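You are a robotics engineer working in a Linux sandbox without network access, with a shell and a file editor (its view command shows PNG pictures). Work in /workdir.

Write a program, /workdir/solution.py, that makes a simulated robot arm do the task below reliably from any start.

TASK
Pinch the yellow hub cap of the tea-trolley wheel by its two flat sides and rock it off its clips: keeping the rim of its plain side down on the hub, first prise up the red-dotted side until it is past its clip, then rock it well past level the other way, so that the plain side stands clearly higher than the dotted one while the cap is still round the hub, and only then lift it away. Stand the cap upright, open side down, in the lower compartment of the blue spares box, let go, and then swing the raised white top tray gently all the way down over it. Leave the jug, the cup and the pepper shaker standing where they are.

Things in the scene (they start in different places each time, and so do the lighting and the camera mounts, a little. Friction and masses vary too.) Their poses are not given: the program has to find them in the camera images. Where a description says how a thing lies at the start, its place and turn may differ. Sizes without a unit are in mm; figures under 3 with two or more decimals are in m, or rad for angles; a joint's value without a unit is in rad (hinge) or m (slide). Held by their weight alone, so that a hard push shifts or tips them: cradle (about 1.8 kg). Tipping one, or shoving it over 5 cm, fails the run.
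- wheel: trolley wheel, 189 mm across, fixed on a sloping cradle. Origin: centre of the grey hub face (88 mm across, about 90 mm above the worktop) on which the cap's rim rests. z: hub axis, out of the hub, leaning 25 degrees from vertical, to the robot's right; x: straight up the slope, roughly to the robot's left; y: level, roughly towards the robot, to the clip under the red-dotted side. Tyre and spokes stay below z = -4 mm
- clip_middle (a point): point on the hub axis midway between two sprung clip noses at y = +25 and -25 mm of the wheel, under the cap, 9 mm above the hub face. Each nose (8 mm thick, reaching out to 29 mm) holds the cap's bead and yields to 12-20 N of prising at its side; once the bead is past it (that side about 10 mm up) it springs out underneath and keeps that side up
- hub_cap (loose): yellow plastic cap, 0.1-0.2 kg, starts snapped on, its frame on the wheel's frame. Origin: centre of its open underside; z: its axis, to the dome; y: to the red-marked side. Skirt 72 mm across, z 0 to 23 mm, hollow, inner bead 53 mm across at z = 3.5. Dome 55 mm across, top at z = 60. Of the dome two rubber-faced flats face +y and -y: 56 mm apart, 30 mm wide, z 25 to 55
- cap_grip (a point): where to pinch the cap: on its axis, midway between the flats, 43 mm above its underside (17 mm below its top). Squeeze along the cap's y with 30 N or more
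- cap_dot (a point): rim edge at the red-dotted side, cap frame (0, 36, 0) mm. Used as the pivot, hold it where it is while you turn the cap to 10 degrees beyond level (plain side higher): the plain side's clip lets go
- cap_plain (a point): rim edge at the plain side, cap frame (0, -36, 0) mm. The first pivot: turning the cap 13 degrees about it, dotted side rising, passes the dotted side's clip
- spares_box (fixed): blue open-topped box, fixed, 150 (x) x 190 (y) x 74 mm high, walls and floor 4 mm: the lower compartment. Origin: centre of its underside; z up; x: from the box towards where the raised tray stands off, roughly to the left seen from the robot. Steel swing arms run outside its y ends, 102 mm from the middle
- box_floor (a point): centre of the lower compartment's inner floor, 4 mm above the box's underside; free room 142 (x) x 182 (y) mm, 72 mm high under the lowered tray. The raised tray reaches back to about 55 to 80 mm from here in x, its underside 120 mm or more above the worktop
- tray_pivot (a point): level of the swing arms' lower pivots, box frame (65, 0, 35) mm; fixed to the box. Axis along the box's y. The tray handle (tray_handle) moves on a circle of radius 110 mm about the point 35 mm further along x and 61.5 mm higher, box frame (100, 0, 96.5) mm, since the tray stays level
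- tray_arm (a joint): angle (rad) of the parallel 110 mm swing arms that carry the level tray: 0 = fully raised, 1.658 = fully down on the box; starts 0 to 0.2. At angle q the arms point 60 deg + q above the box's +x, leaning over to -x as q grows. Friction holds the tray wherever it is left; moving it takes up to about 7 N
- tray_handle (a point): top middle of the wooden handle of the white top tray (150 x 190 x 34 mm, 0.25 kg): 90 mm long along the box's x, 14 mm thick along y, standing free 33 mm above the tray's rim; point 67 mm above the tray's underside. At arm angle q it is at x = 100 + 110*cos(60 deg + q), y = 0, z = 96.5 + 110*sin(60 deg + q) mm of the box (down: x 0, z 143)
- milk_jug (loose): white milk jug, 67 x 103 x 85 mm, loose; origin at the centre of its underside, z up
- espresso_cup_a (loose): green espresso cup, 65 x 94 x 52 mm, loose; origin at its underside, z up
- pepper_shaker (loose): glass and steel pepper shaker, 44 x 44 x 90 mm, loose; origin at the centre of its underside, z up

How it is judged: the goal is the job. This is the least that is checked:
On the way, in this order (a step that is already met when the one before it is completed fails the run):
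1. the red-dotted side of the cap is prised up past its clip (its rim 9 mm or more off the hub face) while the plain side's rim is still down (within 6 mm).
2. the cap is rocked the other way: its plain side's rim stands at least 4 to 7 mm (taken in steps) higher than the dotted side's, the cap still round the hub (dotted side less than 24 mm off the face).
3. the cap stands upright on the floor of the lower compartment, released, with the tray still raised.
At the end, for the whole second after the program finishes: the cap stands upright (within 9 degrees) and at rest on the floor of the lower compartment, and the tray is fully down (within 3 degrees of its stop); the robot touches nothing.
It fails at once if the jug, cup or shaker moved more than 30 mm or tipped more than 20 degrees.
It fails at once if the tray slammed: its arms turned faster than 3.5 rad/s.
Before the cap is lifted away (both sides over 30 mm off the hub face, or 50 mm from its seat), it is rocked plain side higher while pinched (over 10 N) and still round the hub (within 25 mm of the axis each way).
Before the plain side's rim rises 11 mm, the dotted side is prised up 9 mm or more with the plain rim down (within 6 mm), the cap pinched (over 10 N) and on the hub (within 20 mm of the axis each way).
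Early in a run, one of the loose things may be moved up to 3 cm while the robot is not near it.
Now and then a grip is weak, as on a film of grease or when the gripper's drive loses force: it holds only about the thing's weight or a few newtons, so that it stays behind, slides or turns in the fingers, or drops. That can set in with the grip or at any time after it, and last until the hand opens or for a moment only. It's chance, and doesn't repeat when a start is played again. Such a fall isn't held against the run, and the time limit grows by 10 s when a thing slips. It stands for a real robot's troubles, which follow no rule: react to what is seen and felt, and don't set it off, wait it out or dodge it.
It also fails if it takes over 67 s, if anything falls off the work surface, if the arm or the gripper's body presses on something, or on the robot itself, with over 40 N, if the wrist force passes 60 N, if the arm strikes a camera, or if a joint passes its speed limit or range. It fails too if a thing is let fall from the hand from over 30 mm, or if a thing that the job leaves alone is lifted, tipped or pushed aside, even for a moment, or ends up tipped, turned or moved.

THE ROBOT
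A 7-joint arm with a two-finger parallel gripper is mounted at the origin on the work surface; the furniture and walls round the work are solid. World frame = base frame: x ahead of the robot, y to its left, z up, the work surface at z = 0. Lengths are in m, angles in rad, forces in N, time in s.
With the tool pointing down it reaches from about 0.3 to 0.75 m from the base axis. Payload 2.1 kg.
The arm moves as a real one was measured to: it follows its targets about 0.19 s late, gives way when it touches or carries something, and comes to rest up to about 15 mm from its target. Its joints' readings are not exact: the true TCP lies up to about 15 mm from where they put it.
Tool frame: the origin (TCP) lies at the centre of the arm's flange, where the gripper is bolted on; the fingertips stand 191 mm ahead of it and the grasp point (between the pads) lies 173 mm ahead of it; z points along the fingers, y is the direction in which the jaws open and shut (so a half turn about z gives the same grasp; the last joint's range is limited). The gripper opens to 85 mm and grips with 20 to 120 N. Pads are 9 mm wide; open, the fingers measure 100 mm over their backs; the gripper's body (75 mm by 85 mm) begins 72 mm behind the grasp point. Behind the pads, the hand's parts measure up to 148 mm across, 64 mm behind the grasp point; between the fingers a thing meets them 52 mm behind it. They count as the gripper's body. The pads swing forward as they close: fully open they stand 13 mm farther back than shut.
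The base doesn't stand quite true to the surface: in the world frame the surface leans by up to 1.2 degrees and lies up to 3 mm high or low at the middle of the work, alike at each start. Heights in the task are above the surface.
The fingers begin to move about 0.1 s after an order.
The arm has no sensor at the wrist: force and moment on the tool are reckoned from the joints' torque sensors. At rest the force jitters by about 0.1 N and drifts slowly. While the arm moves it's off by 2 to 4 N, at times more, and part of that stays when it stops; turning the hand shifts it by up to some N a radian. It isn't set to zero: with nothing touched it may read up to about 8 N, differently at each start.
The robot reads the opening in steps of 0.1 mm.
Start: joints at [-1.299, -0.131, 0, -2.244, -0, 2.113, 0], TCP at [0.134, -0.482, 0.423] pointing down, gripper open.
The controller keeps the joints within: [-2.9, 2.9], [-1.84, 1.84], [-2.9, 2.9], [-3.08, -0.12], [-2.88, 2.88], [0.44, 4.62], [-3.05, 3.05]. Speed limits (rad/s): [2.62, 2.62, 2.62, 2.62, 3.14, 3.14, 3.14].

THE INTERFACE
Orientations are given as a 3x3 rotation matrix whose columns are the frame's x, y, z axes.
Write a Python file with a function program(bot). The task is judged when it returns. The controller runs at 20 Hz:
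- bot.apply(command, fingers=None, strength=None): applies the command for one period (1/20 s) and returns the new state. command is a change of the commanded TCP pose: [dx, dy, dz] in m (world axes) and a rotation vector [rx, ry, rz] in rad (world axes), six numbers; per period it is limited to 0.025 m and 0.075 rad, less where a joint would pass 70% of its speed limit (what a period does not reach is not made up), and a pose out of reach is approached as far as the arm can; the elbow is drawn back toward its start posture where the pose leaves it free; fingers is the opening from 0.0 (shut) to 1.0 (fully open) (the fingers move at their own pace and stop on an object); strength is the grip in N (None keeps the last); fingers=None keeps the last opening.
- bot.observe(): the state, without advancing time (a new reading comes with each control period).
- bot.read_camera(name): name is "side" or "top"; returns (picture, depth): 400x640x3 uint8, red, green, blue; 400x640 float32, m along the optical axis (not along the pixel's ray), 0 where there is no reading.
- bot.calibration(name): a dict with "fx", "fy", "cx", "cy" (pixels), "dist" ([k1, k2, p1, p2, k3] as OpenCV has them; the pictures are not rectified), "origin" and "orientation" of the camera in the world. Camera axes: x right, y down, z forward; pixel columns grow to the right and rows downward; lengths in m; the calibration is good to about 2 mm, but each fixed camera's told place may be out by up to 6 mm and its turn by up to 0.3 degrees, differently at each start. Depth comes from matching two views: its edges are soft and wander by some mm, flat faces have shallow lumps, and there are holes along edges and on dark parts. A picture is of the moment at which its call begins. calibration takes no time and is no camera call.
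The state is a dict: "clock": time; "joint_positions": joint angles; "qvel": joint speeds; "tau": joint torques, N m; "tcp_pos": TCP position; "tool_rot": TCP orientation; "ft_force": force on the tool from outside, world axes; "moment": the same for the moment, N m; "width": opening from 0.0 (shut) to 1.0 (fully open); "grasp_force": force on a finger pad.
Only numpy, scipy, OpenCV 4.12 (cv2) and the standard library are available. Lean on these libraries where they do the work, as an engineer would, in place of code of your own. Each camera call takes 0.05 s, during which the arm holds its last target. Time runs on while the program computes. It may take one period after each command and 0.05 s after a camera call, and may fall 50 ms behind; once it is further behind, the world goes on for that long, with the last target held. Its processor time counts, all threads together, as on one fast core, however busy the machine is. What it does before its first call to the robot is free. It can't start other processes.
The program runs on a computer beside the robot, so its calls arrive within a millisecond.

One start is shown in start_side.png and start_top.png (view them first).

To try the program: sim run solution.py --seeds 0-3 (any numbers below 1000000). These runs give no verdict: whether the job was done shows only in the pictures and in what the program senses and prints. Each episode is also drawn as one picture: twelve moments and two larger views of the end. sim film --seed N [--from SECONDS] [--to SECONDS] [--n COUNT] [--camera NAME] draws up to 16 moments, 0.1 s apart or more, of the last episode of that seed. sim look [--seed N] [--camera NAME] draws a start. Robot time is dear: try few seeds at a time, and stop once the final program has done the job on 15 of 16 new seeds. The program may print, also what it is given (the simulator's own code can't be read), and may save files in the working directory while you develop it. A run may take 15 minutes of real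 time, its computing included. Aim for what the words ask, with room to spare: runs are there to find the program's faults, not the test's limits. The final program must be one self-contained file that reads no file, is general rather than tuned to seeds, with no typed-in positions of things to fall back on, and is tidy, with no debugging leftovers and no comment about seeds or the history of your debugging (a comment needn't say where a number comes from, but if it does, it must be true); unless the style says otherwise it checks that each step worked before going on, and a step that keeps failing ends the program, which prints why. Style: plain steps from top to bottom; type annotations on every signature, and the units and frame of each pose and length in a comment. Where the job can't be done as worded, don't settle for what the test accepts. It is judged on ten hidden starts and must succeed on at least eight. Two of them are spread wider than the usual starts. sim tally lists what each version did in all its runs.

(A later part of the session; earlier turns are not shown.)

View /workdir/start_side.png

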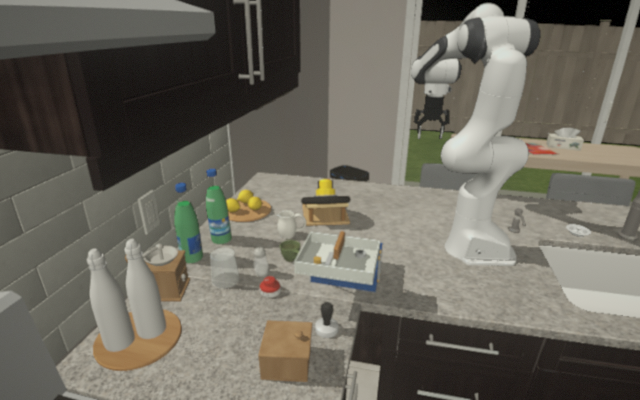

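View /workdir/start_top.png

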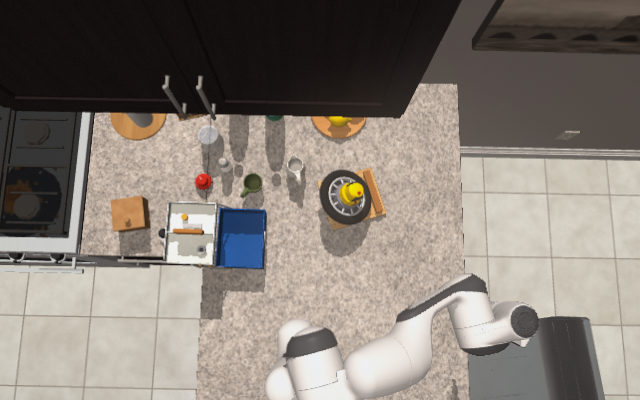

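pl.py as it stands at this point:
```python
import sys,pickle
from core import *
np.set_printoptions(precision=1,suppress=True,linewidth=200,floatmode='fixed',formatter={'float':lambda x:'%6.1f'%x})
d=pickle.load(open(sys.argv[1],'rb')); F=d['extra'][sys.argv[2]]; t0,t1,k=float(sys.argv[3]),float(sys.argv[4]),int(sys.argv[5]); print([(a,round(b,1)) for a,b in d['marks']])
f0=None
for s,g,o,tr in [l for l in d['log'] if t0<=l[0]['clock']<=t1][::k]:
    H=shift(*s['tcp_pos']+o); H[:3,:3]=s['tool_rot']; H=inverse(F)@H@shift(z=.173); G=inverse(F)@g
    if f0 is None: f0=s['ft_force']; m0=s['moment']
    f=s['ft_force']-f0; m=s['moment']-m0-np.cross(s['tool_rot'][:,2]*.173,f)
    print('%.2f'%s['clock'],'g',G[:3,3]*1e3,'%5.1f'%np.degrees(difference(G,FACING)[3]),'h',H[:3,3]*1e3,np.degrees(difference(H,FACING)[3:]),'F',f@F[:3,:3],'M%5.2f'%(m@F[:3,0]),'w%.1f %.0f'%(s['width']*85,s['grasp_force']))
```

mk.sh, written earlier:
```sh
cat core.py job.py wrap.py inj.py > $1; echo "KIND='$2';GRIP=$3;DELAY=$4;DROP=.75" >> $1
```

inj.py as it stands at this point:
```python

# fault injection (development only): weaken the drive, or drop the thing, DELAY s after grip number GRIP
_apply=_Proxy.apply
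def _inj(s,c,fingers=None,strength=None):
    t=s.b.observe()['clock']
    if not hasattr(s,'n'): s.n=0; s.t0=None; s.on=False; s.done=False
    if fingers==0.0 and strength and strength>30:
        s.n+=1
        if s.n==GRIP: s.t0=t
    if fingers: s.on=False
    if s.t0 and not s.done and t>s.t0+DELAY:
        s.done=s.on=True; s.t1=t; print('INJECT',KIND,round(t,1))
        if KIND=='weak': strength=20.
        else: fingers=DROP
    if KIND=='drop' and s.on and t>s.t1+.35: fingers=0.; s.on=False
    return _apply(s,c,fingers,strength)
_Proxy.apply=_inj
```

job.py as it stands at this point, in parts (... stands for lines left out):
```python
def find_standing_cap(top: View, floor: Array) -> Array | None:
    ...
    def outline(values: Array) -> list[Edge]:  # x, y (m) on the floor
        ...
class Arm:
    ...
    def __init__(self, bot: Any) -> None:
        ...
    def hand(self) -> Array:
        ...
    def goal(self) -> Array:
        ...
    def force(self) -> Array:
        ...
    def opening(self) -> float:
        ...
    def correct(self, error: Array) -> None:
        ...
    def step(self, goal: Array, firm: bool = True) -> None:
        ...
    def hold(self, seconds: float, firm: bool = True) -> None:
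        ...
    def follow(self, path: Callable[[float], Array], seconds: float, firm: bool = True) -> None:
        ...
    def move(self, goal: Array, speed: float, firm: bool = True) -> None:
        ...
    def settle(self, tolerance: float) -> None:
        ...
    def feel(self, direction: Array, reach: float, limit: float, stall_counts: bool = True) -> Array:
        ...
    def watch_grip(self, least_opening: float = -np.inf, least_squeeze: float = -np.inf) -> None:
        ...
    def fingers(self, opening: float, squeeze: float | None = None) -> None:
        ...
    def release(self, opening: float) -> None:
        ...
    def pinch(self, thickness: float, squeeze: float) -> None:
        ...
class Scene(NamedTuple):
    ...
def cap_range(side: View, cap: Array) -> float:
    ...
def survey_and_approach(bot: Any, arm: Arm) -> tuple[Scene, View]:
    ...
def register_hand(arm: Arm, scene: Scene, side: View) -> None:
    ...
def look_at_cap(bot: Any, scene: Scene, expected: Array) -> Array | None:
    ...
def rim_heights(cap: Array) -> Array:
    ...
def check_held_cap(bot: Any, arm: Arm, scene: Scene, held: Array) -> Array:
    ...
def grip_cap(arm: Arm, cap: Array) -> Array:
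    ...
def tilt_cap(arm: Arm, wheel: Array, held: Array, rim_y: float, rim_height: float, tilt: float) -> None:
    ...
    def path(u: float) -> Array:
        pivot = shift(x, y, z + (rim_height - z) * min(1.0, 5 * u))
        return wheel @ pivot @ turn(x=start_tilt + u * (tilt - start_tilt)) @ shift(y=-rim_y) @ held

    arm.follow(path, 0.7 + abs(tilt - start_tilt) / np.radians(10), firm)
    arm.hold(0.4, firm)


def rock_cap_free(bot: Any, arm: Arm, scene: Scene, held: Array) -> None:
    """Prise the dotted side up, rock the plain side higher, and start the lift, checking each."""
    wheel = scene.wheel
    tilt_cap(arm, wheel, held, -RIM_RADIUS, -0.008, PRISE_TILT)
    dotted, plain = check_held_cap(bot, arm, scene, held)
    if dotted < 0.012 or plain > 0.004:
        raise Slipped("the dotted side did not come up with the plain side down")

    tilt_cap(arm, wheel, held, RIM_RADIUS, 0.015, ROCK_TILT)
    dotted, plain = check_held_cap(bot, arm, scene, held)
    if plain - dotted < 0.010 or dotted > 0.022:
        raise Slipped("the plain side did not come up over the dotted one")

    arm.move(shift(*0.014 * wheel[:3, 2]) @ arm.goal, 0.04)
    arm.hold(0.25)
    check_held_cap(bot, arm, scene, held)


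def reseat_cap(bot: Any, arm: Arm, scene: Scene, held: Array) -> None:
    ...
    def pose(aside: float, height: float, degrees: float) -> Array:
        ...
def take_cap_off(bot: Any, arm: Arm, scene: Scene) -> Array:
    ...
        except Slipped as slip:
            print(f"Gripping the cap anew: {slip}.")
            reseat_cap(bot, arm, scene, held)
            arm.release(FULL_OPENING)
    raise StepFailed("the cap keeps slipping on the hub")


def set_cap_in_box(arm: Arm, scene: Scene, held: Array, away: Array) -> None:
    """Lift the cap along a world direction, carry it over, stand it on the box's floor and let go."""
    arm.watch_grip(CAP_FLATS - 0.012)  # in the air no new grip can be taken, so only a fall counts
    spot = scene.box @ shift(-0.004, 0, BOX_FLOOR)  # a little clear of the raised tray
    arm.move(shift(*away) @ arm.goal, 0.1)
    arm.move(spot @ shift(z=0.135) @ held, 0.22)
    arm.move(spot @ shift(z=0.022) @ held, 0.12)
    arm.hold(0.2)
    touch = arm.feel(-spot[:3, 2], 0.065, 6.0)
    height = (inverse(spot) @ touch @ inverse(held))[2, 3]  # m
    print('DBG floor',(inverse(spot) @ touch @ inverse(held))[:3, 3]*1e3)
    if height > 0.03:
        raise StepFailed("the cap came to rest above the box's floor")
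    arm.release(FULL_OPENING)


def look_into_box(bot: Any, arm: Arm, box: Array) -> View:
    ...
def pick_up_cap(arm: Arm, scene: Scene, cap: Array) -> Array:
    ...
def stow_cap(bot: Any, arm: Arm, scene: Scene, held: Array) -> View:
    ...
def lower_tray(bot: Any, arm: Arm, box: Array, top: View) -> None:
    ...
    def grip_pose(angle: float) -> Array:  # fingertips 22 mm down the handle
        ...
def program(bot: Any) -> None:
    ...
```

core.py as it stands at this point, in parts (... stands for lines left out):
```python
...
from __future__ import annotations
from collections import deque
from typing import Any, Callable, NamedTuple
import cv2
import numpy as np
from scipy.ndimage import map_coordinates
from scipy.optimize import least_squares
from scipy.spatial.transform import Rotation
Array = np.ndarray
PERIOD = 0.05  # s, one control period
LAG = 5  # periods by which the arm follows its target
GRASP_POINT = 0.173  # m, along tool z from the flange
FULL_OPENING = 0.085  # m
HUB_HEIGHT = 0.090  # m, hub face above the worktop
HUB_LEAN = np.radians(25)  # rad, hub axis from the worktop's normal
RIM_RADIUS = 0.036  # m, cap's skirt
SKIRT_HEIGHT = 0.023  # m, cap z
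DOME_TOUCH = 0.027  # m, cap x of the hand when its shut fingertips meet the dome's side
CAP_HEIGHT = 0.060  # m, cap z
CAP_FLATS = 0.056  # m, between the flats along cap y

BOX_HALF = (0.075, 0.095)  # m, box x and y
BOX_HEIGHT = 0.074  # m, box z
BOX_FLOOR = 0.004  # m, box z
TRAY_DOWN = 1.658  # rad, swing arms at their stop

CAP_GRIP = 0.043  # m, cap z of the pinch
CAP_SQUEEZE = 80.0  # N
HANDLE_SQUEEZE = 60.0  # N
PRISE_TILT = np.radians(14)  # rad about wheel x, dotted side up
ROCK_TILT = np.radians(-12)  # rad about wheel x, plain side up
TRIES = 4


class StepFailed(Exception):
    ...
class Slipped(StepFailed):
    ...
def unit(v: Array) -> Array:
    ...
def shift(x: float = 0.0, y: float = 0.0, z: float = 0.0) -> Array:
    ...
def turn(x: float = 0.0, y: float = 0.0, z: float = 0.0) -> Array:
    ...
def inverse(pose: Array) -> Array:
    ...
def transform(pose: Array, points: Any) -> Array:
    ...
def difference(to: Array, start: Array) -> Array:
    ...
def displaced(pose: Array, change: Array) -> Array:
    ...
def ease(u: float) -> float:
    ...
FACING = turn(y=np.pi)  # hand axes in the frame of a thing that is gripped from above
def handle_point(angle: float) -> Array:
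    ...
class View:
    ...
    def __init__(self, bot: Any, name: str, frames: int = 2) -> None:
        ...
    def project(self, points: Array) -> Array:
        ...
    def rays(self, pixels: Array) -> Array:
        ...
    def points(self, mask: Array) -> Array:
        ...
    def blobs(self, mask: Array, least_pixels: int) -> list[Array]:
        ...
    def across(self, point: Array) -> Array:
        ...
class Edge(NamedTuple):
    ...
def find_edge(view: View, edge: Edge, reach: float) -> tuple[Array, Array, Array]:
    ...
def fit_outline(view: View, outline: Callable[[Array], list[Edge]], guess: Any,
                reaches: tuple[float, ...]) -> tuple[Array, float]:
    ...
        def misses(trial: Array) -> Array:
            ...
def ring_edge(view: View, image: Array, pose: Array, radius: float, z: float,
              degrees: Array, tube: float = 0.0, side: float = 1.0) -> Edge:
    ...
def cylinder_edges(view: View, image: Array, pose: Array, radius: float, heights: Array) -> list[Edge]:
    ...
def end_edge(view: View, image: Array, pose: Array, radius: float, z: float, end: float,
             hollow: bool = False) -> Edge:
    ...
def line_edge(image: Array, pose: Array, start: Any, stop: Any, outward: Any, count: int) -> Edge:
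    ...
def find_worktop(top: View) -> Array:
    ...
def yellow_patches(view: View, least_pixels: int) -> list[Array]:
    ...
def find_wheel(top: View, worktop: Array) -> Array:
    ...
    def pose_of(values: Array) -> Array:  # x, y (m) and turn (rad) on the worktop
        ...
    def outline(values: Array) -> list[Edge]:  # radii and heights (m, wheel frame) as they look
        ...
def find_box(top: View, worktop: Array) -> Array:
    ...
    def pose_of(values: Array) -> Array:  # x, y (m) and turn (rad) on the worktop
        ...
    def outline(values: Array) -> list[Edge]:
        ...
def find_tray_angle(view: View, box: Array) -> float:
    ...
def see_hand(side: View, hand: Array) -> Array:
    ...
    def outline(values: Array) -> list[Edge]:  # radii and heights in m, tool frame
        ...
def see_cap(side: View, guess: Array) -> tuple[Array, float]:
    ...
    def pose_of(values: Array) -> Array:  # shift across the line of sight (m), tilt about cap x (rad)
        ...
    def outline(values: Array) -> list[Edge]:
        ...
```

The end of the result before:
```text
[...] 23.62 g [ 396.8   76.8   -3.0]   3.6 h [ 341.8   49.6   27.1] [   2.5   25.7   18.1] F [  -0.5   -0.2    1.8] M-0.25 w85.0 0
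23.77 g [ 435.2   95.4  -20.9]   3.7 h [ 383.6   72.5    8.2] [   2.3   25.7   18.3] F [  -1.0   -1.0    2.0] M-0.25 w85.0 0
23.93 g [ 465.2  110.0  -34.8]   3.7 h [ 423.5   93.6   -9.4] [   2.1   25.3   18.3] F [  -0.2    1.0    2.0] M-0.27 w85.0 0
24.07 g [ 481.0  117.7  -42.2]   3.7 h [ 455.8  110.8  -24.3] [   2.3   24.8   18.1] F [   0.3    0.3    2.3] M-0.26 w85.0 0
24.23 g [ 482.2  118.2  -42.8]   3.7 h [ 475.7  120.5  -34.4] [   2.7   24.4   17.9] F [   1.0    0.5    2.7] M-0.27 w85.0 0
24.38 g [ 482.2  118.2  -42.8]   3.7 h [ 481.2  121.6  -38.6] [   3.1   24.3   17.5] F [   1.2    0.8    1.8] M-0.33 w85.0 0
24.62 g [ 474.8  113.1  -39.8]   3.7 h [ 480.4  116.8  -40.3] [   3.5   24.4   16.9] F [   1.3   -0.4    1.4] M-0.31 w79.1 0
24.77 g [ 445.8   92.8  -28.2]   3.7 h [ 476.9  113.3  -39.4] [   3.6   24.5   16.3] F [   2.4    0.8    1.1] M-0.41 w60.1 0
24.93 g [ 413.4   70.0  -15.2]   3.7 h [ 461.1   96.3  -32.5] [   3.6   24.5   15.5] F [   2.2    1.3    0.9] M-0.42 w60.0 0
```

```bash
cd /workdir; sed -i "s/if KIND=='weak': strength=20./if KIND=='weak': strength=20.; fingers=0./" inj.py; sh mk.sh d2.py weak 1 6.3; sim run d2.py --seeds 4| grep -v drawn;  python3 pl.py data/r_176917.pkl wheel 16 22.5 3
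```

```text
seed 4: ran (36.03 s, 0.17 s of it while the program computed)
  peaks (forces smoothed over 0.04 s; joint_speed as a share of its limit): {'wrist_N': 12.43, 'joint_speed': 0.35}
  printed:
    DBG moved 0.000640962164936916 1.0
    DBG vis [-3.8  7.3 -6.7]
    DBG touch [17.8 -1.2 61.7] [-8.4 10.8 -3.5]
    DBG 13.0 felt [17.1 -0.7] [ 1.4 -1.4] seen [15.2 -2.3] slip [ 0.  -0.5 -1.8] -0.2
    INJECT weak 16.2
    DBG 16.8 felt [15.3 30.3] [ 2. -1.] seen [14.9 29.6] slip [ 0.  -2.4 -0.5] 0.3
    DBG 17.5 felt [26.6 43.3] [-0.8 -4.6] seen [26.9 42.4] slip [-0.  -2.8 -0.3] 1.0
    DBG floor [-0.4 -1.9  2.2]
    DBG stands [-10.6   4.2   4. ] 0.5736639906639774
    DBG q 0.09000000000000016 0.09000000000000016
    DBG tray [ -0.6  -3.8 138.5]
    DBG angle 1.6500000000000015
    Done: the cap stands in the box and the tray is down.
    data/r_176917.pkl
1 run
[]
16.02 g [   1.7    6.2   64.7] -11.1 h [   0.4    6.6   64.7] [  -9.9   -0.1    0.0] F [   0.0    0.0    0.0] M 0.00 w52.6 84
16.18 g [   1.7    6.7   65.0] -11.8 h [   0.5    7.4   65.3] [ -10.8   -0.0    0.0] F [  -0.6    1.1   -0.2] M 0.01 w52.6 84
16.32 g [   1.7    7.0   65.1] -12.1 h [   1.1    7.9   65.4] [ -11.5    0.0    0.1] F [  -1.7    1.2   -0.1] M 0.02 w52.6 84
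16.48 g [   1.7    7.1   65.2] -12.2 h [   1.9    8.1   65.4] [ -12.0    0.1    0.1] F [  -1.2    1.1    0.5] M 0.07 w52.6 84
16.62 g [   1.7    7.1   65.2] -12.2 h [   2.4    8.2   65.3] [ -12.1    0.1    0.1] F [  -0.7    0.8   -0.1] M 0.05 w52.6 84
16.77 g [   1.7    7.1   65.2] -12.2 h [   2.4    7.9   65.4] [ -12.2    0.1    0.1] F [  -0.8    0.8   -0.1] M 0.05 w52.6 84
16.98 g [   1.7    7.1   67.9] -12.2 h [   2.2    7.8   65.6] [ -12.2    0.1    0.1] F [  -1.1    1.0    0.1] M 0.10 w52.6 84
17.12 g [   1.7    7.1   76.4] -12.2 h [   1.7    7.7   66.4] [ -12.3    0.1    0.0] F [  -0.7    1.5   -0.4] M 0.08 w52.6 84
17.27 g [   1.7    7.1   79.2] -12.2 h [   0.4    6.8   71.0] [ -12.9    0.2   -0.1] F [  -1.1    0.7   -0.8] M 0.07 w52.6 84
17.43 g [   1.7    7.1   79.2] -12.2 h [  -0.3    5.6   76.3] [ -13.5    0.4   -0.1] F [   0.1   -0.0   -0.8] M 0.06 w52.6 84
17.62 g [   1.7    7.1   86.1] -12.2 h [   1.2    5.4   78.4] [ -13.6    0.3    0.0] F [   0.8   -0.3   -1.2] M 0.09 w52.6 84
17.77 g [   1.7    7.1  107.2] -12.2 h [   2.7    6.4   81.0] [ -13.3   -0.0    0.3] F [   0.3   -0.7   -2.5] M 0.07 w52.6 84
17.93 g [   2.9    7.1  113.5] -12.1 h [   3.4    5.4   95.2] [ -13.3   -0.3    0.9] F [  -0.3    0.3   -1.5] M 0.07 w52.6 84
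18.07 g [  19.4    7.7  105.0] -11.0 h [   5.0    3.4  110.0] [ -13.7   -0.1    1.2] F [  -1.5    0.4    1.0] M 0.11 w52.6 84
18.23 g [  50.6    8.8   88.7]  -9.0 h [  13.4    3.6  110.8] [ -12.7    0.8    1.9] F [  -3.0    0.1    0.9] M 0.09 w52.6 84
18.38 g [  91.2   10.2   67.6]  -6.3 h [  41.8    3.5   97.1] [  -9.9    2.7    3.8] F [  -2.6   -0.5    1.0] M 0.04 w52.6 84
18.52 g [ 135.5   11.8   44.6]  -3.4 h [  85.1    3.5   74.6] [  -6.7    6.4    6.5] F [  -2.6   -1.3    0.4] M-0.03 w52.6 84
18.68 g [ 178.0   13.2   22.5]  -0.6 h [ 134.1    7.6   49.9] [  -3.6   11.0    9.6] F [  -1.2   -0.3    1.2] M-0.09 w52.6 84
18.82 g [ 213.0   14.5    4.3]   1.8 h [ 177.4   17.5   26.7] [  -0.8   15.9   12.7] F [   0.1    0.2   -0.8] M-0.19 w52.6 84
18.98 g [ 235.0   15.2   -7.1]   3.2 h [ 213.2   23.3   11.5] [   0.3   20.4   15.4] F [   0.4   -0.8    0.6] M-0.22 w52.6 84
19.12 g [ 239.2   15.4  -10.4]   3.5 h [ 237.9   25.9    0.9] [   1.3   23.0   17.2] F [   0.9    0.5   -0.3] M-0.28 w52.6 84
19.27 g [ 234.2   15.4  -21.3]   3.5 h [ 246.2   24.5   -4.7] [   1.8   23.8   17.8] F [   1.1   -0.1    0.6] M-0.26 w52.6 84
19.43 g [ 225.0   15.4  -41.0]   3.5 h [ 239.4   24.2  -10.6] [   2.7   24.2   17.5] F [   0.2   -0.4    2.1] M-0.22 w52.6 84
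19.57 g [ 213.9   15.4  -64.8]   3.5 h [ 230.7   21.5  -23.0] [   3.2   24.3   17.3] F [   1.8   -0.2    0.8] M-0.31 w52.6 84
19.73 g [ 203.2   15.4  -87.8]   3.5 h [ 220.8   19.4  -44.5] [   3.3   24.3   17.2] F [   0.0   -0.2    1.9] M-0.25 w52.6 84
19.88 g [ 195.1   15.4 -105.1]   3.5 h [ 209.5   20.0  -69.4] [   3.5   24.3   17.2] F [   0.7    0.2    2.0] M-0.23 w52.6 84
20.02 g [ 191.9   15.4 -112.0]   3.5 h [ 200.0   20.8  -90.5] [   3.8   24.2   17.1] F [  -1.3   -1.6   -0.7] M-0.34 w52.6 84
20.18 g [ 191.9   15.4 -112.0]   3.5 h [ 194.5   21.2 -103.1] [   4.1   24.1   17.0] F [   0.5   -0.3    0.3] M-0.29 w52.6 84
20.32 g [ 191.4   15.4 -113.0]   3.5 h [ 192.8   20.9 -106.5] [   4.0   24.2   16.9] F [   0.2   -1.0    1.4] M-0.27 w52.6 84
20.48 g [ 190.0   15.4 -116.0]   3.5 h [ 193.0   19.6 -106.8] [   3.7   24.5   16.9] F [   1.5   -1.0    1.1] M-0.31 w52.6 84
20.62 g [ 188.6   15.4 -119.0]   3.5 h [ 192.3   18.5 -109.1] [   3.4   24.8   16.9] F [   0.7   -0.6    1.7] M-0.27 w52.6 84
20.77 g [ 187.2   15.4 -122.0]   3.5 h [ 190.2   18.2 -113.7] [   3.4   24.9   16.9] F [   0.2   -0.0    1.4] M-0.26 w52.6 84
20.93 g [ 185.8   15.4 -124.9]   3.5 h [ 187.5   18.2 -118.9] [   3.4   24.9   16.8] F [   0.4    0.5    1.7] M-0.26 w52.6 84
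21.07 g [ 184.4   15.4 -127.9]   3.5 h [ 185.4   17.6 -123.4] [   3.5   24.9   16.8] F [   0.3    1.9    2.4] M-0.22 w52.6 84
21.23 g [ 183.0   15.4 -130.9]   3.5 h [ 184.1   16.4 -127.2] [   3.5   24.9   16.7] F [   0.1    1.2    2.8] M-0.19 w52.6 84
21.38 g [ 181.6   15.4 -133.9]   3.5 h [ 183.4   15.0 -129.8] [   3.5   24.8   16.7] F [   1.1    2.1    5.0] M-0.18 w52.6 84
21.52 g [ 180.3   15.4 -136.9]   3.5 h [ 183.7   13.6 -130.0] [   3.3   24.9   16.8] F [   2.0    2.3    6.0] M-0.10 w52.6 84
21.68 g [ 183.5   15.4 -129.9]   3.5 h [ 183.6   13.2 -130.6] [   3.2   24.9   16.9] F [   2.0    1.0    3.4] M-0.23 w58.6 0
21.82 g [ 183.5   15.4 -129.9]   3.5 h [ 184.2   12.7 -129.8] [   3.1   25.0   16.9] F [   1.9    0.8    3.9] M-0.20 w80.9 0
21.98 g [ 183.5   15.4 -129.9]   3.5 h [ 184.4   11.8 -128.6] [   3.0   25.0   16.9] F [   1.7    0.7    3.5] M-0.21 w85.0 0
22.12 g [ 186.2   15.4 -124.1]   3.5 h [ 184.1   11.6 -128.3] [   3.0   25.1   16.9] F [   1.9    0.4    3.1] M-0.22 w85.0 0
22.27 g [ 198.4   15.4  -98.0]   3.5 h [ 184.5   11.6 -126.3] [   3.0   25.2   16.9] F [   2.0    0.0    1.5] M-0.26 w85.0 0
22.43 g [ 216.7   15.4  -58.8]   3.5 h [ 190.2   11.7 -111.6] [   3.3   25.5   16.6] F [   0.1    0.0    0.2] M-0.33 w85.0 0
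```

```bash
cd /workdir; python3 - <<'E'
s=open('inj.py').read()
s=s.replace("if s.n==GRIP: s.t0=t","if s.n==GRIP: s.t0=t\n        if s.n==GRIP and KIND=='weak': strength=20.")
s=s.replace("strength=20.; fingers=0.","pass").replace("    return _apply(s,c,fingers,strength)","    r=dict(_apply(s,c,fingers,strength))\n    if KIND=='weak' and s.t0 and not s.done: r['grasp_force']*=4\n    return r")
open('inj.py','w').write(s)
E
sh mk.sh d2.py weak 1 6.3; sim run d2.py --seeds 4| grep -v drawn;  python3 pl.py data/r_176917.pkl wheel 16 22.5 3
```

```text
seed 4: ran (30.23 s, 0.18 s of it while the program computed)
  peaks (forces smoothed over 0.04 s; joint_speed as a share of its limit): {'wrist_N': 23.07, 'joint_speed': 0.28}
  printed:
    DBG moved 0.000640962164936916 1.0
    DBG vis [-3.8  7.3 -6.7]
    DBG touch [17.8 -1.2 61.7] [-8.4 10.8 -3.5]
    DBG 13.0 felt [17.1 -0.7] [ 1.5 -1.1] seen [15.  -2.1] slip [ 0.  -0.7 -1.7] -0.6
    INJECT weak 16.2
    Gripping the cap anew: the grip fell to 22 N.
    DBG reseat 16.275 (array([15.9, 28.5]), array([ 0.7, -1.8, 22.2])) [ 0.9  7.8 64.8]
    DBG reseat 20.125 (array([ 9.6, 11.1]), array([ 0.6, -4.3, 10.3])) [ 1.3 -2.  54.3]
    DBG reseat 24.325 (array([ 9.5, 11.2]), array([ 0.9, -3.4, 10.3])) [ 1.6 -1.  53.8]
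    DBG reseat 28.825 (array([ 9.1, 11.3]), array([ 2.3, -3.3, 10.2])) [ 2.9 -0.6 52.8]
    Stopped: the cap slipped and will not sit on the hub again.
    weak 10.2 28.8 369
    data/r_176917.pkl
1 run
[]
16.02 g [   1.7    6.2   64.1] -11.1 h [   0.5    6.6   64.1] [  -9.8   -0.1    0.0] F [   0.0    0.0    0.0] M 0.00 w54.9 22
16.18 g [   1.7    6.7   64.4] -11.7 h [   0.5    7.4   64.6] [ -10.8   -0.0    0.0] F [  -0.6    1.1   -0.2] M 0.01 w54.9 22
16.38 g [   1.7    6.6   64.4] -11.6 h [   1.4    8.0   64.8] [ -11.6    0.0    0.1] F [  -2.0    1.2   -0.1] M 0.03 w54.9 22
16.52 g [   1.4    2.4   63.3]  -6.8 h [   2.4    8.3   64.6] [ -11.7    0.0    0.2] F [  -1.1    1.0   -0.0] M 0.02 w54.9 22
16.68 g [   0.8   -4.1   61.6]   0.4 h [   5.8   10.5   64.1] [  -9.8    0.0    0.9] F [  -1.1    1.1    0.2] M-0.11 w54.9 22
16.82 g [   0.4   -9.5   60.2]   6.4 h [  11.9    9.9   67.2] [  -4.3   -0.1    1.3] F [  -1.2    1.2    0.4] M-0.22 w54.9 22
16.98 g [   0.3  -10.9   59.4]   8.0 h [  14.1    2.4   69.6] [   1.0   -0.1    1.4] F [  -0.4    1.1    1.8] M-0.25 w54.9 22
17.12 g [   0.3  -11.8   54.6]   9.1 h [  10.6   -5.7   65.9] [   3.8   -0.2    1.2] F [   0.3    0.9    1.4] M-0.42 w54.9 22
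17.27 g [   0.3  -13.0   48.9]  10.5 h [   6.2   -7.8   58.9] [   6.0   -0.5    1.0] F [  -0.7   -0.2    0.8] M-0.51 w54.9 22
17.43 g [   0.3  -13.3   47.3]  10.9 h [   2.5  -10.2   52.9] [   7.9   -0.5    0.9] F [   0.0   -1.0    2.7] M-0.43 w54.9 22
17.57 g [   0.3  -13.3   47.3]  10.9 h [   0.1  -11.5   50.4] [   9.5   -0.6    0.7] F [   1.5    0.0    3.8] M-0.23 w54.9 22
17.73 g [   0.3  -13.3   47.3]  10.9 h [  -0.1  -12.0   49.9] [  10.4   -0.6    0.5] F [   1.7    0.6    3.6] M-0.25 w54.9 22
17.88 g [   0.3  -12.1   47.3]  10.9 h [   0.2  -12.3   49.6] [  11.0   -0.5    0.3] F [   1.9    1.4    3.8] M-0.21 w54.9 22
18.02 g [   0.3   -7.9   47.3]  10.9 h [   0.6  -11.9   48.7] [  11.3   -0.3    0.2] F [   1.8    1.3    5.9] M-0.34 w54.9 23
18.18 g [   0.3   -5.3   47.3]  10.9 h [   0.6  -11.8   48.6] [  11.3   -0.3    0.2] F [   1.9    0.9    6.2] M-0.44 w54.9 23
18.32 g [   0.3   -5.3   47.3]  10.9 h [   0.6  -11.8   48.6] [  11.3   -0.3    0.2] F [   2.0    0.8    6.2] M-0.44 w54.9 23
18.48 g [   0.3   -4.6   46.7]  10.0 h [   0.6  -11.8   48.6] [  11.3   -0.3    0.2] F [   2.1    0.7    6.3] M-0.47 w54.9 23
18.62 g [   0.3   -1.7   44.4]   6.4 h [   0.3  -11.6   48.5] [  11.1   -0.2    0.1] F [   4.1   -0.2    8.5] M-0.37 w54.9 23
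18.77 g [   0.3    1.8   41.7]   2.0 h [   0.5  -10.4   48.2] [   9.3    0.5   -0.2] F [   4.9    1.0   14.0] M 0.50 w54.9 23
18.93 g [   0.3    4.2   39.8]  -0.9 h [   0.9   -8.0   50.3] [   5.7    0.7   -0.3] F [   4.2    2.1   15.5] M 0.54 w54.9 23
19.07 g [   0.3    4.3   39.7]  -1.1 h [   0.9   -5.3   52.4] [   2.0    0.8   -0.4] F [   3.3    0.4   13.1] M 0.08 w54.9 23
19.23 g [   0.3    4.3   39.7]  -1.1 h [   1.2   -3.8   53.4] [   0.1    1.0   -0.4] F [   3.1   -0.1   14.0] M 0.12 w54.9 23
19.38 g [   0.3    4.3   39.7]  -1.1 h [   1.3   -3.0   53.9] [  -1.0    1.0   -0.3] F [   2.9   -0.4   15.7] M 0.18 w54.9 24
19.52 g [   0.3    4.1   39.8]  -1.0 h [   1.2   -2.4   54.2] [  -1.7    0.7   -0.3] F [   3.6   -1.2   16.6] M 0.08 w54.9 24
19.68 g [   0.3    1.5   41.3]  -0.5 h [   1.1   -2.0   54.3] [  -2.1    0.6   -0.1] F [   3.9   -1.5   16.1] M-0.02 w54.9 24
19.82 g [   0.3   -0.4   42.3]  -0.1 h [   1.1   -2.0   54.3] [  -2.1    0.6   -0.1] F [   3.9   -1.3   16.1] M-0.02 w54.9 24
19.98 g [   0.3   -0.4   42.3]  -0.1 h [   1.1   -2.0   54.3] [  -2.1    0.6   -0.1] F [   3.9   -1.2   16.4] M 0.00 w54.9 24
20.12 g [   0.3   -0.4   42.3]  -0.1 h [   1.3   -2.0   54.3] [  -2.0    0.6   -0.1] F [   3.2   -1.6   16.9] M-0.04 w54.9 24
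20.32 g [   0.3   -1.7   44.2]   0.7 h [   1.4   -1.9   54.1] [  -2.0    0.5   -0.1] F [   2.6   -2.9   18.0] M-0.19 w54.9 24
20.48 g [   0.3   -4.8   48.7]   2.7 h [   1.8   -2.2   53.9] [  -1.5    0.4    0.2] F [   1.2   -3.6   15.7] M-0.41 w54.9 24
20.62 g [   0.3   -8.5   54.1]   5.1 h [   2.5   -0.1   51.8] [   0.9   -0.0    1.0] F [  -0.3   -2.4   12.4] M-0.97 w54.9 23
20.77 g [   0.3  -11.6   58.6]   7.1 h [   1.8   -2.1   50.0] [   3.6   -0.3    1.1] F [  -1.6   -2.9    9.0] M-0.83 w54.9 23
20.93 g [   0.3  -12.9   60.5]   7.9 h [   1.3   -4.1   47.8] [   6.6   -0.6    0.9] F [  -1.5   -1.7    5.8] M-0.53 w54.9 23
21.07 g [   0.3  -13.5   57.2]   8.7 h [   1.1   -5.3   47.2] [   8.7   -0.8    0.6] F [  -0.4    1.7    8.4] M-0.59 w54.9 23
21.23 g [   0.3  -14.8   51.2]  10.1 h [   1.1   -6.9   47.5] [   9.7   -0.8    0.3] F [  -0.3    1.9   10.8] M-0.68 w54.9 23
21.38 g [   0.3  -15.4   47.9]  10.9 h [   1.2   -8.6   48.0] [  10.6   -0.6    0.1] F [  -0.2    3.4   12.7] M-0.53 w54.9 23
21.52 g [   0.3  -15.4   47.9]  10.9 h [   1.2   -9.7   48.4] [  11.4   -0.4    0.0] F [   0.9    3.9   12.6] M-0.37 w54.9 23
21.68 g [   0.3  -15.4   47.9]  10.9 h [   1.0  -10.5   48.5] [  11.6   -0.3   -0.0] F [   1.8    4.5   13.0] M-0.32 w54.9 23
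21.82 g [   0.3  -15.2   47.9]  10.9 h [   0.9  -10.9   48.5] [  11.6   -0.2    0.0] F [   1.9    5.0   13.7] M-0.19 w54.9 23
21.98 g [   0.3  -12.3   47.9]  10.9 h [   1.0  -10.9   48.5] [  11.7   -0.2    0.0] F [   1.8    5.2   14.0] M-0.18 w54.9 23
22.12 g [   0.3   -8.0   47.9]  10.9 h [   1.0  -10.9   48.5] [  11.7   -0.2    0.0] F [   1.8    5.1   13.9] M-0.17 w54.9 23
22.27 g [   0.3   -4.3   47.9]  10.9 h [   1.0  -10.9   48.5] [  11.7   -0.2    0.0] F [   1.8    5.2   13.9] M-0.18 w54.9 23
22.43 g [   0.3   -3.4   47.9]  10.9 h [   1.0  -10.9   48.4] [  11.7   -0.2    0.0] F [   1.9    4.6   14.7] M-0.25 w54.9 23
```

```bash
cd /workdir; python3 - <<'E'
s=open('job.py').read()
a=s.index("def rock_cap_free("); b=s.index("def set_cap_in_box(")
s=s[:a]+'''def prise_dotted_side(bot: Any, arm: Arm, scene: Scene, held: Array) -> None:
    """Press the plain rim lightly on the hub and turn the dotted side up past its clip."""
    tilt_cap(arm, scene.wheel, held, -RIM_RADIUS, -0.008, PRISE_TILT)
    dotted, plain = check_held_cap(bot, arm, scene, held)
    if dotted < 0.012 or plain > 0.004:
        raise Slipped("the dotted side did not come up with the plain side down")


def rock_plain_side(bot: Any, arm: Arm, scene: Scene, held: Array) -> None:
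    """Keep the dotted rim where it is and turn the cap past level, plain side up."""
    tilt_cap(arm, scene.wheel, held, RIM_RADIUS, 0.015, ROCK_TILT)
    dotted, plain = check_held_cap(bot, arm, scene, held)
    if plain - dotted < 0.010 or dotted > 0.022:
        raise Slipped("the plain side did not come up over the dotted one")


def start_lift(bot: Any, arm: Arm, scene: Scene, held: Array) -> None:
    """Lift a little and check that the cap comes along."""
    arm.move(shift(*0.014 * scene.wheel[:3, 2]) @ arm.goal, 0.04)
    arm.hold(0.25)
    check_held_cap(bot, arm, scene, held)


def regrip_propped_cap(bot: Any, arm: Arm, scene: Scene, held: Array, plain_down: bool) -> Array:
    """Renew the grip on a cap that is past a clip; gives the new hand pose in the cap frame.

    Let go, such a cap tumbles down the slope. So it is rested on the clips and pressed: a grip
    that is too weak slides down until the fingertips pin the skirt, and only then is it eased open.
    """
    wheel = scene.wheel
    rim_y, height, tilt = (-RIM_RADIUS, 0.0, np.radians(8)) if plain_down else (RIM_RADIUS, ON_CLIP, 0.0)
    rest = shift(0, rim_y, height) @ turn(x=tilt) @ shift(y=-rim_y)  # cap pose, wheel frame
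    tilt_cap(arm, wheel, held, rim_y, height, tilt)
    arm.move(shift(*-0.024 * wheel[:3, 2]) @ arm.goal, 0.04, firm=False)
    arm.hold(0.4, firm=False)
    print('DBG pressed',(inverse(wheel @ rest) @ arm.hand)[:3, 3]*1e3,arm.state['grasp_force'])
    if (inverse(wheel @ rest) @ arm.hand)[2, 3] < CAP_GRIP - 0.0025:
        arm.fingers(CAP_FLATS + 0.008)
        arm.hold(0.25, firm=False)
        arm.pinch(CAP_FLATS, CAP_SQUEEZE)
    arm.watch_grip(CAP_FLATS - 0.008, max(12.0, 0.6 * arm.state["grasp_force"]))
    cap = look_at_cap(bot, scene, rest)
    if cap is None:
        raise StepFailed("the cap has left the hub and the fingers")
    felt = inverse(wheel) @ arm.hand @ inverse(held)
    print('DBG regripped',arm.state['clock'],arm.state['grasp_force'],rim_heights(cap)*1e3,cap[:3,3]*1e3,felt[:3,3]*1e3)
    return shift(z=felt[2, 3] - cap[2, 3]) @ held


def take_cap_off(bot: Any, arm: Arm, scene: Scene) -> Array:
    """Rock the cap off its clips, gripping anew if it slips; gives the hand pose in the cap frame."""
    held = shift(z=CAP_GRIP) @ FACING
    clipped, prised = True, False
    for attempt in range(TRIES):
        try:
            if clipped:
                held, prised = grip_cap(arm, scene.wheel), False
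            else:
                held = regrip_propped_cap(bot, arm, scene, held, plain_down)
            if not prised:
                prise_dotted_side(bot, arm, scene, held)
                prised = True
            rock_plain_side(bot, arm, scene, held)
            start_lift(bot, arm, scene, held)
            return held
        except Slipped as slip:
            print(f"Gripping the cap anew: {slip}.")
        arm.watch_grip()
        arm.hold(0.25, firm=False)
        cap = look_at_cap(bot, scene, inverse(scene.wheel) @ arm.hand @ inverse(held))
        if cap is None:
            raise StepFailed("the cap has left the hub and the fingers")
        dotted, plain = rim_heights(cap)
        print('DBG after slip',arm.state['clock'],dotted*1e3,plain*1e3)
        clipped, plain_down = max(dotted, plain) < 0.006, plain < 0.005
        if clipped:
            arm.move(scene.wheel @ held, 0.03, firm=False)
            arm.hold(0.2, firm=False)
            arm.release(FULL_OPENING)
    raise StepFailed("the cap keeps slipping on the hub")


'''.replace("for attempt in","for _ in").replace("clipped, prised = True, False","clipped, plain_down, prised = True, True, False")+s[b:]
open('job.py','w').write(s)
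s=open('core.py').read()
s=s.replace("CAP_SQUEEZE =","ON_CLIP = 0.0095  # m, wheel z of a rim whose bead rests on top of its clip\nCAP_SQUEEZE =")
open('core.py','w').write(s)
s=open('inj.py').read()
s=s.replace("        else: fingers=DROP","        elif KIND=='loose': fingers=LOOSE/85\n        else: fingers=DROP")
open('inj.py','w').write(s)
E
sh mk.sh d1.py loose 1 2.7; sh mk.sh d2.py loose 1 6.0; echo LOOSE=55.7 | tee -a d1.py >> d2.py; sim run d1.py --seeds 7| grep -v drawn; sim run d2.py --seeds 4| grep -v drawn;  python3 pl.py data/r_176917.pkl wheel 15.7 21.5 3
```

```text
seed 7: ran (43.94 s, 0.39 s of it while the program computed)
  peaks (forces smoothed over 0.04 s; joint_speed as a share of its limit): {'wrist_N': 20.11, 'joint_speed': 0.37}
  printed:
    DBG moved 0.0018330076269507233 1.0
    DBG vis [ 1.1 -3.4 -7.2]
    DBG touch [21.6  0.2 61.6] [ 3.2  8.5 -3.5]
    INJECT loose 11.6
    Gripping the cap anew: the grip fell to 8 N.
    DBG after slip 12.0333 15.41598381235083 -2.9058486299211013
    DBG pressed [-8.6 -5.7 42.9] 6.899794265627861
    DBG regripped 14.8333 6.899794265627861 [12.4  3. ] [ 0.  -4.7  7.7] [-6.3 -5.1  3.7]
    Gripping the cap anew: the grip fell to 7 N.
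    DBG after slip 15.2333 12.461676338716854 5.268438162562592
    DBG pressed [-9.1 -7.3 35.3] 12.936656161440396
    DBG regripped 18.9833 88.63057504313474 [5.4 7.4] [ 0.  -3.9  6.4] [-4.5 -4.5  2.7]
    DBG 21.6 felt [16.2 -1.5] [ 6.1 -8.9] seen [ 9.7 -2.6] slip [ 0.  -2.8 -3.7] -4.4
    DBG 25.4 felt [15.7 30.7] [ 5.9 -8.2] seen [12.5 30.1] slip [ 0.  -2.7 -1.9] -2.1
    DBG 26.0 felt [27.1 43.6] [  3.3 -11.7] seen [23.8 43.8] slip [ 0.  -3.8 -1.6] -2.8
    DBG floor [-0.1 -1.6 11.8]
    DBG stands [-6.2  0.7  4. ] -4.162161021320717
    DBG q 0.04000000000000012 0.04000000000000012
    DBG tray [  1.   -4.7 140.3]
    DBG angle 1.6650000000000014
    Done: the cap stands in the box and the tray is down.
    weak 11.8 34.7 133
    data/r_176045.pkl
1 run
seed 4: ran (23.31 s, 0.16 s of it while the program computed)
  peaks (forces smoothed over 0.04 s; joint_speed as a share of its limit): {'wrist_N': 15.65, 'joint_speed': 0.28}
  printed:
    DBG moved 0.0011192645449624237 1.0
    DBG vis [-3.8  7.3 -6.7]
    DBG touch [18.  -1.3 61.6] [-8.4 10.6 -3.5]
    Gripping the cap anew: the grip fell to 24 N.
    DBG after slip 10.7083 0.7908029548217502 -1.0383827409887754
    DBG 15.6 felt [17.  -0.7] [ 1.3 -1.3] seen [14.8 -1.9] slip [ 0.  -0.5 -1.7] -0.8
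    INJECT loose 15.8
    Gripping the cap anew: the grip fell to 5 N.
    DBG after slip 16.2083 14.804846673652284 -2.6541255409155347
    DBG pressed [ 2.  -3.1 43. ] 10.03366576913443
    DBG regripped 19.0083 10.03366576913443 [10.6 -2.8] [ 0.  -2.1  3.9] [ 1.1 -3.4  3.2]
    Gripping the cap anew: the grip fell to 10 N.
    DBG after slip 19.3583 10.86151175265685 -1.4166026154523448
    DBG pressed [ 1.5 -2.  42.6] 9.005194902420044
    DBG regripped 21.5583 9.005194902420044 [10.6 -2.5] [ 0.  -1.1  4. ] [ 0.8 -2.3  3.7]
    Gripping the cap anew: the grip fell to 9 N.
    DBG after slip 21.9083 10.637200522690256 -1.801892600678287
    Stopped: the cap keeps slipping on the hub.
    weak 10.4 21.9 119
    data/r_176917.pkl
1 run
[]
15.71 g [   2.0  -12.4   51.1]  13.9 h [   2.0  -12.5   51.2] [  14.0    0.1    0.1] F [   0.0    0.0    0.0] M 0.00 w52.5 85
15.86 g [   2.0  -12.2   51.3]  13.5 h [   2.2  -12.8   51.3] [  14.1    0.2    0.1] F [  -0.4   -0.1   -1.1] M-0.02 w52.5 84
16.01 g [   2.0  -12.0   51.5]  13.1 h [   2.9  -12.8   50.3] [  14.2    0.1    0.2] F [   0.4    0.1   -0.5] M-0.04 w55.7 4
16.16 g [   2.0  -12.0   51.5]  13.1 h [   3.0  -12.9   50.3] [  14.2    0.1    0.2] F [   0.6    0.0   -0.6] M-0.04 w55.7 3
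16.36 g [   3.0  -12.8   50.4]  14.1 h [   3.0  -12.9   50.3] [  14.2    0.1    0.2] F [   0.4    0.3   -0.7] M-0.09 w55.7 3
16.51 g [   3.0  -12.4   50.8]  13.6 h [   3.2  -12.9   50.3] [  14.2    0.1    0.2] F [   0.4    0.8    0.3] M 0.04 w55.7 3
16.66 g [   3.0  -11.7   51.3]  12.8 h [   3.0  -12.9   50.4] [  14.1    0.1    0.2] F [   0.9    0.3   -1.1] M-0.04 w55.7 3
16.81 g [   3.0  -10.8   50.9]  11.8 h [   2.8  -13.0   50.4] [  14.1    0.1    0.2] F [   1.2    0.6   -1.8] M 0.03 w55.7 3
16.96 g [   3.0   -9.8   50.4]  10.8 h [   1.9  -13.1   50.3] [  13.8    0.3    0.1] F [   2.1    1.3   -0.3] M 0.08 w55.7 3
17.11 g [   3.0   -8.9   49.9]   9.7 h [   1.6  -12.5   49.9] [  12.9    0.5   -0.1] F [   3.0    2.5   -0.1] M 0.19 w55.7 3
17.26 g [   3.0   -8.1   49.4]   8.8 h [   1.9  -11.4   49.3] [  11.5    0.6   -0.6] F [   1.9    1.8   -0.4] M 0.21 w55.7 3
17.41 g [   3.0   -7.5   49.1]   8.1 h [   1.9  -10.1   48.7] [  10.0    0.4   -0.6] F [   2.7    0.8   -0.4] M 0.21 w55.7 3
17.56 g [   3.0   -7.2   48.9]   7.7 h [   1.6   -9.7   48.4] [   8.6    0.3   -0.5] F [   3.6   -0.1   -0.7] M 0.31 w55.7 3
17.71 g [   3.0   -7.2   48.9]   7.7 h [   1.7   -9.0   48.9] [   7.8    0.2   -0.3] F [   3.7   -0.3   -1.8] M 0.23 w55.7 3
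17.86 g [   3.0   -7.2   48.9]   7.7 h [   1.8   -8.8   49.1] [   7.5    0.2   -0.1] F [   3.6   -0.7   -1.6] M 0.24 w55.7 3
18.01 g [   3.0   -7.2   48.9]   7.7 h [   1.9   -8.8   49.1] [   7.4    0.2    0.0] F [   3.4   -0.8   -1.7] M 0.26 w55.7 3
18.16 g [   3.0   -7.2   45.2]   7.7 h [   1.9   -8.7   49.1] [   7.4    0.2    0.1] F [   3.3   -0.8   -1.4] M 0.28 w55.7 3
18.31 g [   3.0   -7.2   36.9]   7.7 h [   2.0   -8.8   48.6] [   7.4    0.2    0.2] F [   3.0   -1.1    1.3] M 0.39 w55.7 4
18.46 g [   3.0   -7.2   28.7]   7.7 h [   2.1   -9.2   47.7] [   7.3    0.3    0.2] F [   3.1   -0.5    6.5] M 0.71 w55.7 8
18.61 g [   3.0   -7.2   24.9]   7.7 h [   2.0   -9.4   47.1] [   7.2    0.3    0.3] F [   3.1    0.9   11.7] M 1.04 w55.7 10
18.76 g [   3.0   -7.2   24.9]   7.7 h [   2.0   -9.4   47.1] [   7.2    0.3    0.3] F [   3.2    1.0   12.1] M 1.06 w55.7 10
18.91 g [   3.0   -7.2   24.9]   7.7 h [   2.0   -9.4   47.1] [   7.2    0.3    0.3] F [   3.1    0.9   12.2] M 1.08 w55.7 10
19.11 g [   1.7   -9.4   47.2]   7.1 h [   2.0   -9.4   47.1] [   7.2    0.3    0.3] F [   3.1    1.0   12.1] M 1.05 w55.7 10
19.26 g [   1.7   -9.4   47.2]   7.1 h [   1.3   -9.4   48.0] [   7.1    0.3    0.2] F [   2.9    0.3   -1.7] M 0.35 w55.7 8
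19.46 g [   1.1   -9.4   48.0]   7.1 h [   1.3   -9.4   48.0] [   7.1    0.3    0.2] F [   3.1    0.6   -1.4] M 0.39 w55.7 8
19.61 g [   1.1   -9.5   47.9]   7.2 h [   1.2   -9.4   48.0] [   7.1    0.3    0.2] F [   3.4    0.5   -1.8] M 0.36 w55.7 8
19.76 g [   1.1   -9.6   48.0]   7.4 h [   1.2   -9.4   48.1] [   7.1    0.3    0.2] F [   3.4    0.5   -1.9] M 0.37 w55.7 8
19.91 g [   1.1   -9.8   48.1]   7.5 h [   1.2   -9.4   48.1] [   7.1    0.3    0.2] F [   3.4    0.6   -1.9] M 0.34 w55.7 8
20.06 g [   1.1   -9.9   48.2]   7.7 h [   1.2   -9.3   48.0] [   7.1    0.3    0.2] F [   3.1   -0.0   -1.9] M 0.28 w55.7 8
20.21 g [   1.1   -9.9   48.2]   7.7 h [   1.3   -9.2   48.0] [   7.1    0.3    0.2] F [   3.1   -0.2   -1.9] M 0.25 w55.7 8
20.36 g [   1.1   -9.9   48.2]   7.7 h [   1.4   -8.9   48.0] [   7.1    0.2    0.2] F [   2.7   -0.7   -2.5] M 0.18 w55.7 8
20.51 g [   1.1   -9.9   48.2]   7.7 h [   1.5   -8.7   47.9] [   7.2    0.2    0.2] F [   3.0   -1.2   -2.9] M 0.11 w55.7 8
20.66 g [   1.1   -9.9   46.4]   7.7 h [   1.6   -8.6   47.8] [   7.2    0.2    0.2] F [   2.8   -1.7   -2.6] M 0.09 w55.7 8
20.81 g [   1.1   -9.9   39.2]   7.7 h [   1.6   -8.4   47.6] [   7.3    0.2    0.2] F [   2.6   -1.0    0.3] M 0.29 w55.7 8
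20.96 g [   1.1   -9.9   30.4]   7.7 h [   1.5   -8.2   47.2] [   7.3    0.1    0.1] F [   3.1   -0.1    5.4] M 0.50 w55.7 9
21.11 g [   1.1   -9.9   24.7]   7.7 h [   1.6   -8.2   47.1] [   7.3    0.1    0.1] F [   3.0    0.5    9.3] M 0.61 w55.7 9
21.26 g [   1.1   -9.9   24.2]   7.7 h [   1.6   -8.2   47.0] [   7.3    0.1    0.1] F [   3.1    1.1   11.2] M 0.69 w55.7 9
21.41 g [   1.1   -9.9   24.2]   7.7 h [   1.5   -8.3   47.0] [   7.3    0.1    0.1] F [   3.3    1.5   11.5] M 0.74 w55.7 9
```

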